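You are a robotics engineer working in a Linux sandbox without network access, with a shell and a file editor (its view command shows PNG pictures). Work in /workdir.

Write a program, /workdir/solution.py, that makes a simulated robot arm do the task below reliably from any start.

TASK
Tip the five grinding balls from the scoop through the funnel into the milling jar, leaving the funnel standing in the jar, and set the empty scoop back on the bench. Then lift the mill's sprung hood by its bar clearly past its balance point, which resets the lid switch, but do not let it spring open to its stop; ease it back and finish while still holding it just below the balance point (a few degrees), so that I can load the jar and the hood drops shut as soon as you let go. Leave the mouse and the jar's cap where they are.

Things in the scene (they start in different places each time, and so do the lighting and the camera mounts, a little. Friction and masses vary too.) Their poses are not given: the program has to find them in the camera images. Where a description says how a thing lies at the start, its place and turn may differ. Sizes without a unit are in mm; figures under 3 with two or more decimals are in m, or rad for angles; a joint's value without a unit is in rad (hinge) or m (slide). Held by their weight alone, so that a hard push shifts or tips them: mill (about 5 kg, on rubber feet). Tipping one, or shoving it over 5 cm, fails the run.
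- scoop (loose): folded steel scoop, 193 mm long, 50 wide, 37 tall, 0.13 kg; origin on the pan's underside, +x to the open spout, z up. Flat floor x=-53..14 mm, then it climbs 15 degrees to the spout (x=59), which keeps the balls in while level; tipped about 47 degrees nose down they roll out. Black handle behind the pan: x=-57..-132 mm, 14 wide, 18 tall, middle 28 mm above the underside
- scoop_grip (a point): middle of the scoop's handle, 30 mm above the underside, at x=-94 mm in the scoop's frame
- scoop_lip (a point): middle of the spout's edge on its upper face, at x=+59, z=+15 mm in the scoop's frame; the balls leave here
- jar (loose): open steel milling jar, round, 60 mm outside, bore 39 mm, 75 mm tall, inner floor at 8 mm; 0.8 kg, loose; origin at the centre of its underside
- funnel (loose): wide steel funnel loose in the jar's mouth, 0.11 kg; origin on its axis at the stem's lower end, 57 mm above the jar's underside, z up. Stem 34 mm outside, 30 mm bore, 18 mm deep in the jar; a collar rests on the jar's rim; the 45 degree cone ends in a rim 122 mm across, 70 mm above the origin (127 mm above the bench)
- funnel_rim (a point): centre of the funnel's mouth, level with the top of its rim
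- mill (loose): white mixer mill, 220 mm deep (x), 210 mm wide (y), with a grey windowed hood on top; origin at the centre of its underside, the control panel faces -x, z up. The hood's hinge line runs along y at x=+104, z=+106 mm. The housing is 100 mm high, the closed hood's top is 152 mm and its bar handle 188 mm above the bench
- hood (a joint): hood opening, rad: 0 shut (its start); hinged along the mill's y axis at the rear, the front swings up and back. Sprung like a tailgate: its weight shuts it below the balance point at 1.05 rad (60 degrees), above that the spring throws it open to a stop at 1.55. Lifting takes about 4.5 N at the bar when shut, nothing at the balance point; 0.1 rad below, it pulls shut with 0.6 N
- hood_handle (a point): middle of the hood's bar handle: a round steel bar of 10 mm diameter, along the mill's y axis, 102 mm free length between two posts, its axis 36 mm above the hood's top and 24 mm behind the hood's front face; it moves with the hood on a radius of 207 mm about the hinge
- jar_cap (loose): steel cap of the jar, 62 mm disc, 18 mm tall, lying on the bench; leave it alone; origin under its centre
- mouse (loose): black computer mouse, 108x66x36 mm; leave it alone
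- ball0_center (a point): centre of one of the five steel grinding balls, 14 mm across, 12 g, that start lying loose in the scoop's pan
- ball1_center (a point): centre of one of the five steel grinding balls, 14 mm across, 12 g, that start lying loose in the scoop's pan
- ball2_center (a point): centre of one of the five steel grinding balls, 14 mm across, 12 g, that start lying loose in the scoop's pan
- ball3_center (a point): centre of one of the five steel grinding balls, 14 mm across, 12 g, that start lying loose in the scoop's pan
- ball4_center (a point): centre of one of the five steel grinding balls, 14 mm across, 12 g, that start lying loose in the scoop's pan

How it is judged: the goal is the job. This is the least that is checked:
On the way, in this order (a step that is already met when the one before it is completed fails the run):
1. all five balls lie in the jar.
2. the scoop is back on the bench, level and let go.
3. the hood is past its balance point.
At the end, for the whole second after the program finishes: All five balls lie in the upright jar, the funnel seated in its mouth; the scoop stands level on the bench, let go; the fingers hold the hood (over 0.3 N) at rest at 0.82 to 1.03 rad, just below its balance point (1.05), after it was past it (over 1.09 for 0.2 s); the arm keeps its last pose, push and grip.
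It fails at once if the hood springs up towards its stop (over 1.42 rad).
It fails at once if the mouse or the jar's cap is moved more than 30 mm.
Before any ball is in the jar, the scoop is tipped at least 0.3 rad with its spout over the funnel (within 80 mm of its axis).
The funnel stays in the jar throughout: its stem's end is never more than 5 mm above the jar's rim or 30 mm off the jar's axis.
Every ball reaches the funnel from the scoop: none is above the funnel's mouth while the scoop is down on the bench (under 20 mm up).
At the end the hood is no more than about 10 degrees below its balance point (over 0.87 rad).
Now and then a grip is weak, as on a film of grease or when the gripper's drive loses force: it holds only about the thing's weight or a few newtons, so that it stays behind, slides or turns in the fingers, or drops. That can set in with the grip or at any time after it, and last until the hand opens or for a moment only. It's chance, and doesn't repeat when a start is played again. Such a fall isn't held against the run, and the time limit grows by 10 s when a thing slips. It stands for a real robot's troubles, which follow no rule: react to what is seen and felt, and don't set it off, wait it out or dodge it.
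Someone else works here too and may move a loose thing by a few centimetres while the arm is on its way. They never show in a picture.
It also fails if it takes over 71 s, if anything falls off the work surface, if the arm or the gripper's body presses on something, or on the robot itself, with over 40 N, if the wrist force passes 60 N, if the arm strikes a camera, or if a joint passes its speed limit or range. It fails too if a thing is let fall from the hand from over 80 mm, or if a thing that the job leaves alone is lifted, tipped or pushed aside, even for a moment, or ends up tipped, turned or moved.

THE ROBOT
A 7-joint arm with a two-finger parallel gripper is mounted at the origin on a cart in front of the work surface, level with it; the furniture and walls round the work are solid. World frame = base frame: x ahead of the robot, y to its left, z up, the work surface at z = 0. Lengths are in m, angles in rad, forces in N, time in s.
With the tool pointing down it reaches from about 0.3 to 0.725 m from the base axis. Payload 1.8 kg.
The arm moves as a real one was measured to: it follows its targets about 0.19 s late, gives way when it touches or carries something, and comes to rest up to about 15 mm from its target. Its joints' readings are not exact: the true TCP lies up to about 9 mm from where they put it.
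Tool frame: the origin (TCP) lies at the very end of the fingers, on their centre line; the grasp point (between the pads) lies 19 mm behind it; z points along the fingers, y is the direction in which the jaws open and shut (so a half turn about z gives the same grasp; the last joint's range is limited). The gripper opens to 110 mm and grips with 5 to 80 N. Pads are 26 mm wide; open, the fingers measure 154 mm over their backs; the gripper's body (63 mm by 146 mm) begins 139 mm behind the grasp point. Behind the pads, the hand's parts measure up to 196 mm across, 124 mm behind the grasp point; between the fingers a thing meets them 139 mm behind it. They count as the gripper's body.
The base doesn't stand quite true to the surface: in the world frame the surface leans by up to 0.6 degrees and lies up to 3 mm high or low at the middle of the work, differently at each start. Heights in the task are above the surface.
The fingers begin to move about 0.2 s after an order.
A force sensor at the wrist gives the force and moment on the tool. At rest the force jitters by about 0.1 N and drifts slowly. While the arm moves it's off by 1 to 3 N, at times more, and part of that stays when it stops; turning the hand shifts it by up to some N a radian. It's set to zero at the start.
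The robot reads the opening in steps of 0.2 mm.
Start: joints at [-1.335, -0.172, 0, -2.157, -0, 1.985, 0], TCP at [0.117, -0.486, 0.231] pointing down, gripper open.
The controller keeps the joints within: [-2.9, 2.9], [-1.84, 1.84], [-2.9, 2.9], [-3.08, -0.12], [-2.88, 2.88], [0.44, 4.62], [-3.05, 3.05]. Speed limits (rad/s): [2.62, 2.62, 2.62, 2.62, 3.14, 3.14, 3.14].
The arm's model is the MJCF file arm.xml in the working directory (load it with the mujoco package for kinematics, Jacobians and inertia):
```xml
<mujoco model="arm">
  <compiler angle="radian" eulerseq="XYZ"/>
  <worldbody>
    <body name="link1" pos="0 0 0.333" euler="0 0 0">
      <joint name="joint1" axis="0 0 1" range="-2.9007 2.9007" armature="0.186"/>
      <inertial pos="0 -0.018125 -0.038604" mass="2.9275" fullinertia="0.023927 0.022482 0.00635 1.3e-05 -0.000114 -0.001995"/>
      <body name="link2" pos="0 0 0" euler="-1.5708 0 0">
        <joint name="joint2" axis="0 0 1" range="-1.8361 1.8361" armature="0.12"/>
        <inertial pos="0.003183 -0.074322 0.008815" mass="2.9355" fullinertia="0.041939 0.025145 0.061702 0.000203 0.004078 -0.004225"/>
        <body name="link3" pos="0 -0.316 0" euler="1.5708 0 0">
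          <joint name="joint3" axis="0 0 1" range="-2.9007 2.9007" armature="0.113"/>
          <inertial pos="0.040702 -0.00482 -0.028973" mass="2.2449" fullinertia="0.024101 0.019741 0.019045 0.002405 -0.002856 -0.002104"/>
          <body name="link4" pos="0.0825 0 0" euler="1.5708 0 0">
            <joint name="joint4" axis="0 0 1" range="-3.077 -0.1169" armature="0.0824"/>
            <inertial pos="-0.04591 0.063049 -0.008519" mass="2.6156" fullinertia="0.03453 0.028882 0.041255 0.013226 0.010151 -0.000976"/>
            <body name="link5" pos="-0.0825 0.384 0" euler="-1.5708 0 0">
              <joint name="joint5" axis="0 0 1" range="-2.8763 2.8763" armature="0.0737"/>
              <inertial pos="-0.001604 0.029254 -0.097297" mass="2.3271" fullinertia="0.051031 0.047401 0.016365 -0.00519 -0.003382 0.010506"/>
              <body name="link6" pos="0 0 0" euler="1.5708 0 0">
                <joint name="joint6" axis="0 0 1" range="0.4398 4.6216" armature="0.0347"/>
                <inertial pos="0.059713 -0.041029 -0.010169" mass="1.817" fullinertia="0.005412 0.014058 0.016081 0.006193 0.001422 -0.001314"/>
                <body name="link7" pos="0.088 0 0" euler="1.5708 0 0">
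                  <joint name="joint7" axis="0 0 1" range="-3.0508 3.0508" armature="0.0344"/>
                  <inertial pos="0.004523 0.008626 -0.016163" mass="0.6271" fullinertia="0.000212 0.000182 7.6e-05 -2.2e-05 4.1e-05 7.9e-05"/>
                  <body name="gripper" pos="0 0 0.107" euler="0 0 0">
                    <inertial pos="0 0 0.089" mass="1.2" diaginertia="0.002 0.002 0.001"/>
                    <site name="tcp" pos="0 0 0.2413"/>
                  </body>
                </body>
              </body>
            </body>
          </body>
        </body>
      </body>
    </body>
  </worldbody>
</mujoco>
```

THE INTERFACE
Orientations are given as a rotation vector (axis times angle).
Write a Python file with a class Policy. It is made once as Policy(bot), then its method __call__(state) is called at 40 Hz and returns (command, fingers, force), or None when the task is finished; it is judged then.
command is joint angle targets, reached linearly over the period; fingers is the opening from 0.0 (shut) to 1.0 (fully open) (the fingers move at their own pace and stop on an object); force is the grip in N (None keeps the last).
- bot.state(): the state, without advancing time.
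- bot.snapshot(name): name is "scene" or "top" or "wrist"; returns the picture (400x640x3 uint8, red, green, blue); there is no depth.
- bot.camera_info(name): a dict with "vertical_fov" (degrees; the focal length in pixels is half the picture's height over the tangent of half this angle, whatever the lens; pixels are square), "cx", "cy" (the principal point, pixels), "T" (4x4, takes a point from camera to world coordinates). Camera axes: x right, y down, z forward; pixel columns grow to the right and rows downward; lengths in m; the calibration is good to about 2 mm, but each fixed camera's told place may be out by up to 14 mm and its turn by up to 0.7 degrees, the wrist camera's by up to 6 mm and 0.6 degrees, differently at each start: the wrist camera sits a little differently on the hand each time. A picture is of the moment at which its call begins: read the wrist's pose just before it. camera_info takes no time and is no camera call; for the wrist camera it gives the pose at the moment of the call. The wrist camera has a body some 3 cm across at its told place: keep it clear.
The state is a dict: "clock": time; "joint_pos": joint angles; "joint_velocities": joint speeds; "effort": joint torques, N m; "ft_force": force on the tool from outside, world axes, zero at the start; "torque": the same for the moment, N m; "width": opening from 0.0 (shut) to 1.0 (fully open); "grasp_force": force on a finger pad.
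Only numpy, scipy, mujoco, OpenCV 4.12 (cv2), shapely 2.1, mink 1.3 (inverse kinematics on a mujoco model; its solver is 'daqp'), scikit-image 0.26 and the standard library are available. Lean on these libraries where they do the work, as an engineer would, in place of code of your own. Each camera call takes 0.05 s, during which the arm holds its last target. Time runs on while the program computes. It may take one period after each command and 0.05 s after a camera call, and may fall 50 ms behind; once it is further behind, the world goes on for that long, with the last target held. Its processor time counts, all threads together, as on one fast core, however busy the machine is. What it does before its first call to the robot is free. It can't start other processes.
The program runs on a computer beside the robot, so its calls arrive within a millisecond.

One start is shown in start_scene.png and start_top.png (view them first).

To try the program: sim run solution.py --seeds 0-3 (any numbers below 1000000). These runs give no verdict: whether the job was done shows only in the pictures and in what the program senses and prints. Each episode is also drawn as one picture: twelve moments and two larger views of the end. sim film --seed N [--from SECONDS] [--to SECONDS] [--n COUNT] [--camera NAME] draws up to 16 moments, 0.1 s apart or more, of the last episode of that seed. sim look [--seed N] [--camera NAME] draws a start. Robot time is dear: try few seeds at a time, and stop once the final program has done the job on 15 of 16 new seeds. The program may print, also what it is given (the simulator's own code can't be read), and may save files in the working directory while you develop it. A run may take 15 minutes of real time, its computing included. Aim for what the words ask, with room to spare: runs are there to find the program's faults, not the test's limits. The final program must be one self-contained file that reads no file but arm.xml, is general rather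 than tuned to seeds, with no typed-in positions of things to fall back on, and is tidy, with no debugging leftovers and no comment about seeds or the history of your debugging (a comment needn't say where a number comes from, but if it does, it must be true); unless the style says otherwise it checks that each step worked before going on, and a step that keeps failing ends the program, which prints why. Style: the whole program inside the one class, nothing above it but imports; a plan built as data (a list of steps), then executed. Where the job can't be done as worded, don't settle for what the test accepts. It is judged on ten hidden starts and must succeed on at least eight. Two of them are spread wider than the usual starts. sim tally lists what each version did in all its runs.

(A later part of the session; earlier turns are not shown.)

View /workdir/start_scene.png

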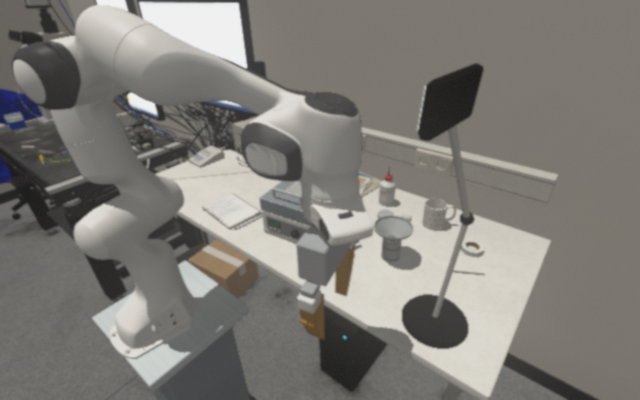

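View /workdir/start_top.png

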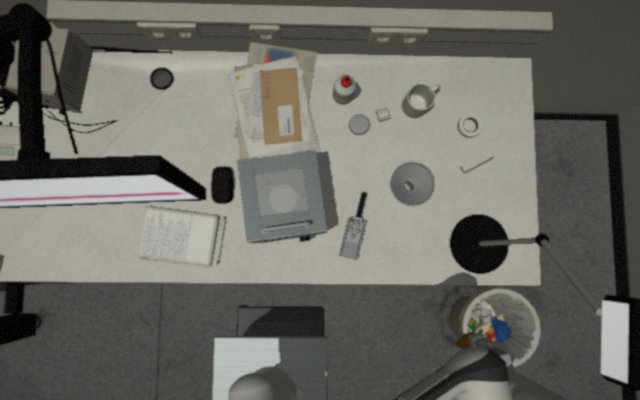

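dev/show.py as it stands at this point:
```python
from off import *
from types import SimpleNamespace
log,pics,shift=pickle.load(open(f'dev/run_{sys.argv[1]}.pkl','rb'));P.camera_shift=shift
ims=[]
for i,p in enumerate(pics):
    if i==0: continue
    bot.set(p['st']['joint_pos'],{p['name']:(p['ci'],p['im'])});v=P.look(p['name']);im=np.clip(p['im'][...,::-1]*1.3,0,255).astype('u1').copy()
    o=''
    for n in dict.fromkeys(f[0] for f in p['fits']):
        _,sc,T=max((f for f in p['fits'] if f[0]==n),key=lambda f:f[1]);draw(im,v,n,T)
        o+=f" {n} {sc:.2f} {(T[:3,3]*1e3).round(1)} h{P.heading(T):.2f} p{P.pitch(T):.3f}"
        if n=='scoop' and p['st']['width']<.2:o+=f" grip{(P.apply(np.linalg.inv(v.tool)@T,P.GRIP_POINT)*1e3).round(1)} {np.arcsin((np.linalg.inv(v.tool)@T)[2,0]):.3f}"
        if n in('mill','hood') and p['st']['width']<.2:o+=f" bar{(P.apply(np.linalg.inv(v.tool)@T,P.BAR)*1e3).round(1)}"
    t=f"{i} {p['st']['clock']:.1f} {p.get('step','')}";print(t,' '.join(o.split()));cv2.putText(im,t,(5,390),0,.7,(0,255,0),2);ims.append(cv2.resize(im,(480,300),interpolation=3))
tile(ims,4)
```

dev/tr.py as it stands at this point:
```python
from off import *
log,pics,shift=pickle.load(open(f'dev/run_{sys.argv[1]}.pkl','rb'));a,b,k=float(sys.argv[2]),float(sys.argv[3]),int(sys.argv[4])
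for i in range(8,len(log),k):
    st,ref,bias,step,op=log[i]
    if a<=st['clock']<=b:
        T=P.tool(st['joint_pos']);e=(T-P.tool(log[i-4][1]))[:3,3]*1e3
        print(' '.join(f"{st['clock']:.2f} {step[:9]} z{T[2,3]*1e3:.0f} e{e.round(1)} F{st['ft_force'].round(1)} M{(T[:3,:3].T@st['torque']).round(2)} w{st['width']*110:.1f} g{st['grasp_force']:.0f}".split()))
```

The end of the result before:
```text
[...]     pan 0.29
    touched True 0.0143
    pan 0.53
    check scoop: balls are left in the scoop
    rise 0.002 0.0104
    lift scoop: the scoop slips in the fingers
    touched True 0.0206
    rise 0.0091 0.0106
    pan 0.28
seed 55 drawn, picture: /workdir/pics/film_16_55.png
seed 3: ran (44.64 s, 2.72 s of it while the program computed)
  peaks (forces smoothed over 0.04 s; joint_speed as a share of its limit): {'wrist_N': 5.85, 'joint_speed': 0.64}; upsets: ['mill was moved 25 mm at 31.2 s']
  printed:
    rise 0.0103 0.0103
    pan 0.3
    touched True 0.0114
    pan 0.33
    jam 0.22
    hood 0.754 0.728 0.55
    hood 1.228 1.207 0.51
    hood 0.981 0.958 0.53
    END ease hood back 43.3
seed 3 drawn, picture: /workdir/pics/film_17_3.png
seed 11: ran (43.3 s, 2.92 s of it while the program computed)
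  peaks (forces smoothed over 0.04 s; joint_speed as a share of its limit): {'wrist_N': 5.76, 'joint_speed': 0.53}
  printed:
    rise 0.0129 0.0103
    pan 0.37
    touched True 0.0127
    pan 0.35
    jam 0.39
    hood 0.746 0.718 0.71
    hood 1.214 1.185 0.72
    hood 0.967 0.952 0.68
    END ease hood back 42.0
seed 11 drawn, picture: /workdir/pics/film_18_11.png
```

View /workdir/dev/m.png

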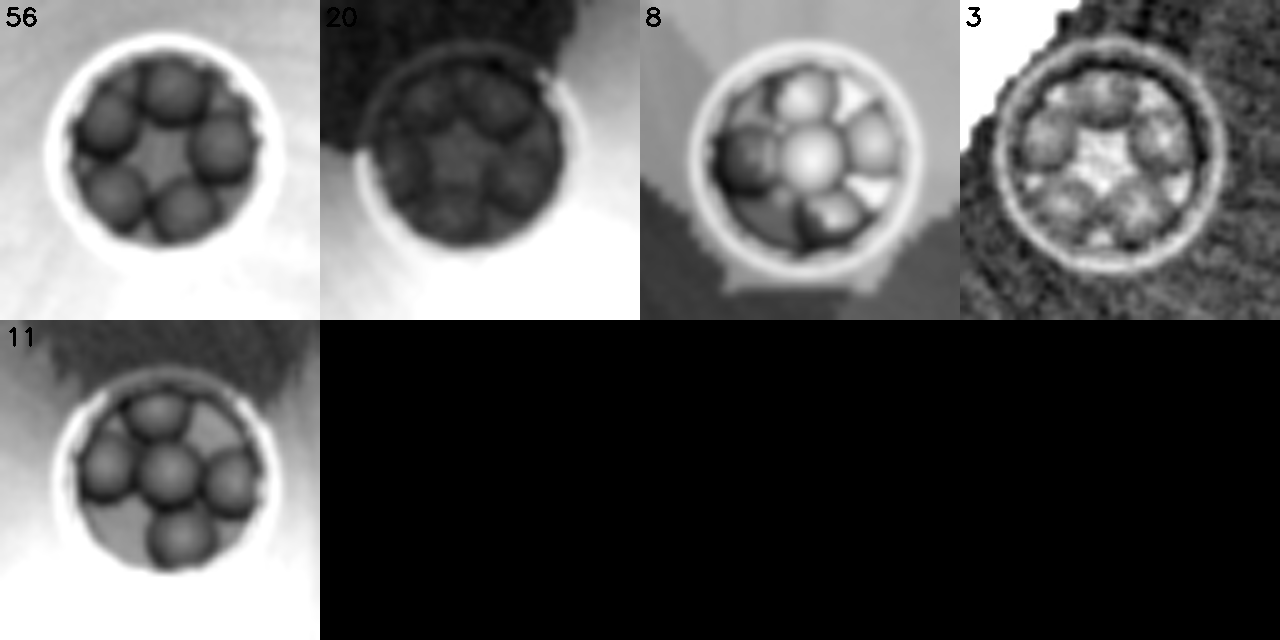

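```bash
cd /workdir; export OMP_NUM_THREADS=1; python dev/show.py 56 | tail -11; python dev/show.py 29; python dev/show.py 36 | head -7; cp dev/m.png dev/a.png;  python dev/tr.py 36 7 10.5 6; python dev/show.py 55; python -c "
import cv2,numpy as np
a=cv2.imread('dev/a.png');b=cv2.imread('dev/m.png');cv2.imwrite('dev/m.png',np.vstack([a[:600],b[:600],b[1200:1800]]))"
```

View /workdir/dev/m.png

```text
14 34.2 put scoop down scoop 0.64 [ 392.3 -409.3 20.5] h-0.64 p-0.022 grip[ 0.9 -0.1 -18.6] 0.271
15 37.8 check scoop scoop 0.62 [ 392.2 -417.8 7.7] h-0.64 p-0.000
16 39.9 check funnel funnel 0.76 [ 611.6 -350.8 -6.9] h0.00 p-0.000
17 41.8 grasp bar mill 0.62 [ 480.1 -157.9 0.7] h0.23 p-0.000
18 43.4 grasp bar mill 0.51 [ 484.2 -173.5 0.3] h0.23 p-0.000
19 45.9 grasp bar mill 0.62 [ 480.3 -158.1 0.6] h0.23 p-0.000
20 47.0 grasp bar mill 0.61 [ 480.3 -157.9 0.4] h0.23 p-0.000
21 48.5 grasp bar mill 0.50 [ 480. -155.3 1.8] h0.23 p-0.000
22 52.2 lift hood hood 0.57 [ 438.9 -169.5 101.2] h0.20 p0.757 bar[ -2.7 1. -14.9]
23 54.2 lift hood hood 0.66 [ 451.7 -163.1 168.3] h0.16 p1.222 bar[ -2.2 1.2 -15.3]
24 56.5 ease hood back hood 0.61 [ 440.9 -167.5 132.3] h0.19 p0.969 bar[ -2.2 1.3 -14.7]
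1 0.1 survey scoop 0.61 [ 558. -344.8 0. ] h-0.77 p-0.000 funnel 0.59 [ 489.5 -465.4 0. ] h0.00 p-0.000 mill 0.74 [505.7 -84.6 0. ] h-0.03 p-0.000 cap 0.46 [ 386.9 -638.9 0. ] h0.00 p-0.000
2 3.4 look closer funnel 0.60 [ 490.4 -481.2 4.8] h0.00 p-0.000 scoop 0.71 [ 560. -363.6 16.7] h-0.80 p-0.000
3 5.5 make room scoop 0.57 [ 556.4 -364. 14.6] h-0.80 p-0.000
4 6.9 make room scoop 0.55 [ 563.4 -369.8 26.4] h-0.77 p-0.000
5 8.0 make room scoop 0.55 [ 562.7 -372.6 27.6] h-0.80 p-0.000
6 9.6 make room scoop 0.55 [ 564.3 -371.2 24.4] h-0.79 p-0.000
7 12.3 look closer funnel 0.65 [ 489.5 -480.1 -2.5] h0.00 p-0.000 scoop 0.70 [ 559.6 -364.6 16.8] h-0.80 p-0.000
8 14.5 make room scoop 0.66 [ 555.4 -356. -10.1] h-0.80 p-0.000
9 16.0 make room scoop 0.70 [ 556.4 -355.2 -3.8] h-0.80 p-0.000
10 17.8 make room scoop 0.67 [ 557.3 -354.3 -1.1] h-0.80 p-0.000
11 24.0 make room scoop 0.66 [ 673.1 -369.2 -4.5] h-0.80 p-0.000
12 25.9 grasp scoop scoop 0.66 [ 675.2 -367.6 -3.9] h-0.78 p-0.000
13 27.3 grasp scoop scoop 0.70 [ 674.8 -365.2 -1.2] h-0.78 p-0.000
14 28.8 grasp scoop scoop 0.70 [ 674.5 -363.9 0.7] h-0.77 p-0.000
15 30.6 lift scoop scoop 0.67 [ 674. -365.7 10.1] h-0.77 p0.008 grip[ -1.1 1.3 -16.2] 0.012
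16 34.1 carry scoop scoop 0.68 [ 518.1 -473.3 154.2] h-2.89 p-0.092 grip[ -1.7 1.4 -14. ] 0.021 funnel 0.76 [ 490.6 -478.2 -1.5] h0.00 p-0.000
17 39.4 pour scoop 0.61 [ 557.3 -463.4 163.2] h-2.89 p1.015 grip[ -0.8 1.4 -14.9] 0.140
18 39.5 pour scoop 0.62 [ 556.8 -463.5 163.4] h-2.89 p1.011 grip[ -0.7 1.2 -15.2] 0.136
19 43.4 pour scoop 0.68 [ 675.5 -361.7 16.1] h-0.77 p0.004 grip[ -1. 1.3 -15.5] 0.137
20 48.7 look closer funnel 0.63 [ 488.5 -479.1 -3.9] h0.00 p-0.000 scoop 0.66 [ 672.6 -376.4 19.8] h-0.79 p-0.000
21 50.9 grasp scoop scoop 0.67 [ 675.9 -369.5 -4.9] h-0.79 p-0.000
22 52.4 grasp scoop scoop 0.70 [ 675.3 -366.6 -1.7] h-0.78 p-0.000
23 54.0 grasp scoop scoop 0.68 [ 675.2 -365.4 0.7] h-0.78 p-0.000
24 55.7 lift scoop scoop 0.67 [ 675.1 -365.8 9.8] h-0.77 p0.012 grip[ -0.9 1.2 -16.4] 0.013
25 59.0 carry scoop scoop 0.68 [ 517. -471.9 153.5] h-2.87 p-0.093 grip[ -1.4 1.3 -14.5] 0.021 funnel 0.79 [ 490.2 -477.8 -1.1] h0.00 p-0.000
26 64.3 pour scoop 0.68 [ 546.4 -464.3 167.1] h-2.89 p0.883 grip[ -1. 1.2 -15.6] 0.008
27 66.1 put scoop down scoop 0.66 [ 561.3 -458.3 151. ] h-2.88 p0.018 grip[ -0.6 1.4 -16.2] 0.012
28 69.4 put scoop down scoop 0.68 [ 675.2 -363.6 15.3] h-0.79 p0.003 grip[ -0.9 1.3 -16.4] 0.012
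1 0.1 survey scoop 0.63 [ 489. -321.5 0. ] h2.65 p-0.000 funnel 0.59 [ 510.3 -433.9 0. ] h0.00 p-0.000 mill 0.64 [492.3 -98.4 0. ] h0.15 p-0.000 cap 0.71 [ 720.3 -210.4 0. ] h0.00 p-0.000
2 3.3 look closer funnel 0.75 [ 516.6 -443.4 -6.9] h0.00 p-0.000 scoop 0.70 [ 499.4 -334.3 10.4] h2.67 p-0.000
3 5.9 make room scoop 0.68 [ 504.6 -330.5 -1.7] h2.65 p-0.000
4 7.3 make room scoop 0.58 [ 505.1 -326.9 1.1] h2.64 p-0.000
5 8.8 make room scoop 0.60 [ 501.5 -320. 14.9] h2.65 p-0.000
6 12.0 look closer funnel 0.77 [ 516. -442.6 -7.6] h0.00 p-0.000 scoop 0.70 [ 499.5 -334.8 7.7] h2.67 p-0.000
7 14.8 make room scoop 0.67 [ 504.7 -330.6 -3.1] h2.65 p-0.000
7.06 make room z83 e[ 1. -0. 1.6] F[-0.8 0.2 -1. ] M[-0.51 -0.04 0.02] w38.1 g0
7.21 make room z82 e[0.8 0.3 1.9] F[-0.4 0.5 0.2] M[-0.48 -0.04 0.02] w38.1 g0
7.54 make room z81 e[0.3 0. 1.6] F[-0.2 0.2 0.2] M[-0.49 -0.05 0.02] w38.1 g0
7.69 make room z80 e[-0.2 0.2 1.1] F[-0.5 0.4 0.5] M[-0.48 -0.03 0.01] w38.1 g0
7.84 make room z72 e[-0.1 0.8 -1.1] F[-0.3 0.8 0.4] M[-0.5 -0.05 0.01] w38.1 g0
7.99 make room z59 e[-0.6 0.2 -2.5] F[-0.3 0. -0.4] M[-0.49 -0.05 0.01] w38.1 g0
8.14 make room z45 e[-0.8 -0.3 -2. ] F[0.5 0.5 0.1] M[-0.49 -0.04 0.02] w38.1 g0
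8.29 make room z32 e[-0.5 -0.3 -0.3] F[-0.3 0.6 0.1] M[-0.49 -0.04 0.01] w38.1 g0
8.44 make room z22 e[0.2 0.2 1.2] F[ 0.3 -0. -0.6] M[-0.49 -0.06 0.01] w38.1 g0
8.59 make room z17 e[0.6 1.2 1.6] F[-0.1 0.2 -0.5] M[-0.49 -0.06 0.02] w38.1 g0
8.74 make room z16 e[0.4 1.6 1.4] F[-0.3 0.5 0.1] M[-0.5 -0.06 0.02] w38.1 g0
9.08 make room z15 e[-0.1 1.2 0.9] F[-0.6 0.4 -0.3] M[-0.49 -0.05 0.02] w38.1 g0
9.23 make room z16 e[ 0.1 0.7 -0.5] F[-0.7 -0.1 -1.1] M[-0.47 -0.02 0.02] w38.1 g0
9.38 make room z30 e[ 1.4 -1.3 -3.7] F[-0.9 -0.2 -0.9] M[-0.49 -0.05 0.02] w38.1 g0
9.53 make room z60 e[ 1.8 -3. -5.3] F[-0.8 0.6 -1.1] M[-0.49 -0.04 0.01] w38.1 g0
9.68 make room z97 e[ 1.8 -3.2 -4.4] F[ 0.4 -0.5 -0.1] M[-0.48 -0.04 0.02] w38.1 g0
9.83 make room z131 e[ 1.4 -2. -2.5] F[-0.3 -0.5 1.1] M[-0.49 -0.04 0.02] w38.1 g0
9.98 make room z154 e[ 0.5 -0.6 -1. ] F[-0.1 0.3 1.1] M[-0.51 -0.03 0.02] w38.1 g0
10.13 look clos z160 e[ 0. -0.6 0.3] F[-0.1 0.3 0.2] M[-0.53 -0.08 0.02] w38.1 g0
10.28 look clos z161 e[ 0.5 -0.5 1. ] F[ 0.3 0.9 -0.6] M[-0.6 -0.1 -0. ] w38.1 g0
10.43 look clos z165 e[ 0.1 -0.2 1.5] F[ 0.3 1.3 -0.4] M[-0.56 -0.03 0. ] w38.1 g0
1 0.1 survey scoop 0.64 [ 443.2 -260.3 0. ] h2.32 p-0.000 funnel 0.72 [ 545.7 -226.5 0. ] h0.00 p-0.000 mill 0.72 [524.8 30.3 0. ] h0.10 p-0.000 cap 0.72 [ 738.6 -211.8 0. ] h0.00 p-0.000
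2 3.4 look closer funnel 0.70 [ 568.6 -236.8 -9.8] h0.00 p-0.000 scoop 0.66 [ 464.8 -274.5 -15. ] h2.30 p-0.000
3 7.4 make room scoop 0.67 [ 466.5 -277.3 -3.5] h2.31 p-0.000
4 8.8 make room scoop 0.62 [ 466.3 -275.2 -4.1] h2.31 p-0.000
5 10.3 make room scoop 0.57 [ 459.6 -277.2 15.7] h2.33 p-0.000
6 13.1 look closer funnel 0.71 [ 568.2 -241.6 -12.3] h0.00 p-0.000 scoop 0.69 [ 467.8 -280.2 2. ] h2.30 p-0.000
7 15.8 make room scoop 0.68 [ 466.7 -277.7 -2.9] h2.30 p-0.000
8 17.2 make room scoop 0.60 [ 466.2 -275.2 -4.6] h2.31 p-0.000
9 18.7 make room scoop 0.53 [ 466. -274. -2.4] h2.30 p-0.000
10 24.4 make room scoop 0.69 [ 471.4 -316. -2.6] h2.30 p-0.000
11 26.5 grasp scoop scoop 0.68 [ 468.9 -318.3 -0.7] h2.30 p-0.000
12 27.9 grasp scoop scoop 0.68 [ 467.7 -316.3 0.5] h2.32 p-0.000
13 29.4 grasp scoop scoop 0.70 [ 467.5 -314.9 0.8] h2.32 p-0.000
14 31.2 lift scoop scoop 0.71 [ 467.3 -316. 15.3] h2.31 p-0.024 grip[ 1.5 -0.1 -15.4] 0.172
15 33.4 carry scoop scoop 0.71 [ 561.6 -271. 141.8] h1.41 p-0.063 grip[ 0.7 -0.2 -13.3] 0.207 funnel 0.77 [ 561.7 -238. -7.6] h0.00 p-0.000
16 38.7 pour scoop 0.64 [ 550.4 -304.2 158.7] h1.40 p0.993 grip[ 1.1 -0.5 -14.2] 0.304
17 40.1 put scoop down scoop 0.72 [ 547.4 -310. 142.6] h1.41 p0.014 grip[ 0.6 -0.2 -13.3] 0.301
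18 42.3 put scoop down scoop 0.67 [ 467.9 -312.8 18.9] h2.32 p-0.010 grip[ 1.2 -0.1 -14.3] 0.294
19 46.0 check scoop scoop 0.64 [ 466.9 -319.2 -4.1] h2.33 p-0.000
20 48.9 check scoop scoop 0.62 [ 445.2 -298.9 0. ] h2.31 p-0.000 funnel 0.71 [ 545.6 -226.9 0. ] h0.00 p-0.000 mill 0.73 [524.9 30.4 0. ] h0.10 p-0.000 cap 0.74 [ 738.8 -211.8 0. ] h0.00 p-0.000
21 52.2 look closer funnel 0.66 [ 565.3 -238.8 -5.5] h0.00 p-0.000 scoop 0.68 [ 465.7 -314.7 -12.3] h2.30 p-0.000
22 55.7 grasp scoop scoop 0.66 [ 467.4 -317.9 -2.7] h2.31 p-0.000
23 57.1 grasp scoop scoop 0.67 [ 466.8 -316.5 -0.9] h2.32 p-0.000
24 58.7 grasp scoop scoop 0.68 [ 466.3 -315.1 -0.5] h2.32 p-0.000
25 60.4 lift scoop scoop 0.59 [ 471.3 -318.4 1.5] h2.32 p0.102 grip[ 0.5 -0.1 -13.9] 0.500
26 65.7 grasp scoop scoop 0.66 [ 470.4 -320. -4.1] h2.30 p-0.000
27 67.1 grasp scoop scoop 0.68 [ 469.2 -318.6 -1.7] h2.31 p-0.000
28 68.7 grasp scoop scoop 0.67 [ 468.9 -317.2 -0.4] h2.31 p-0.000
29 70.4 lift scoop scoop 0.62 [ 472.3 -320.2 8.7] h2.31 p0.020 grip[ 0.7 -0.1 -15.4] 0.415
30 73.1 carry scoop scoop 0.71 [ 555.9 -266. 153.4] h1.41 p-0.103 grip[ 0.4 -0.2 -14.9] 0.409 funnel 0.65 [ 563.2 -238.6 -11.1] h0.00 p-0.000
31 78.7 pour scoop 0.56 [ 555.7 -297.9 156.9] h1.39 p0.898 grip[ 1. -0.3 -16. ] 0.411
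32 80.2 put scoop down scoop 0.71 [ 546.4 -312.8 138. ] h1.40 p0.018 grip[ 0.4 0.1 -14.9] 0.411
```

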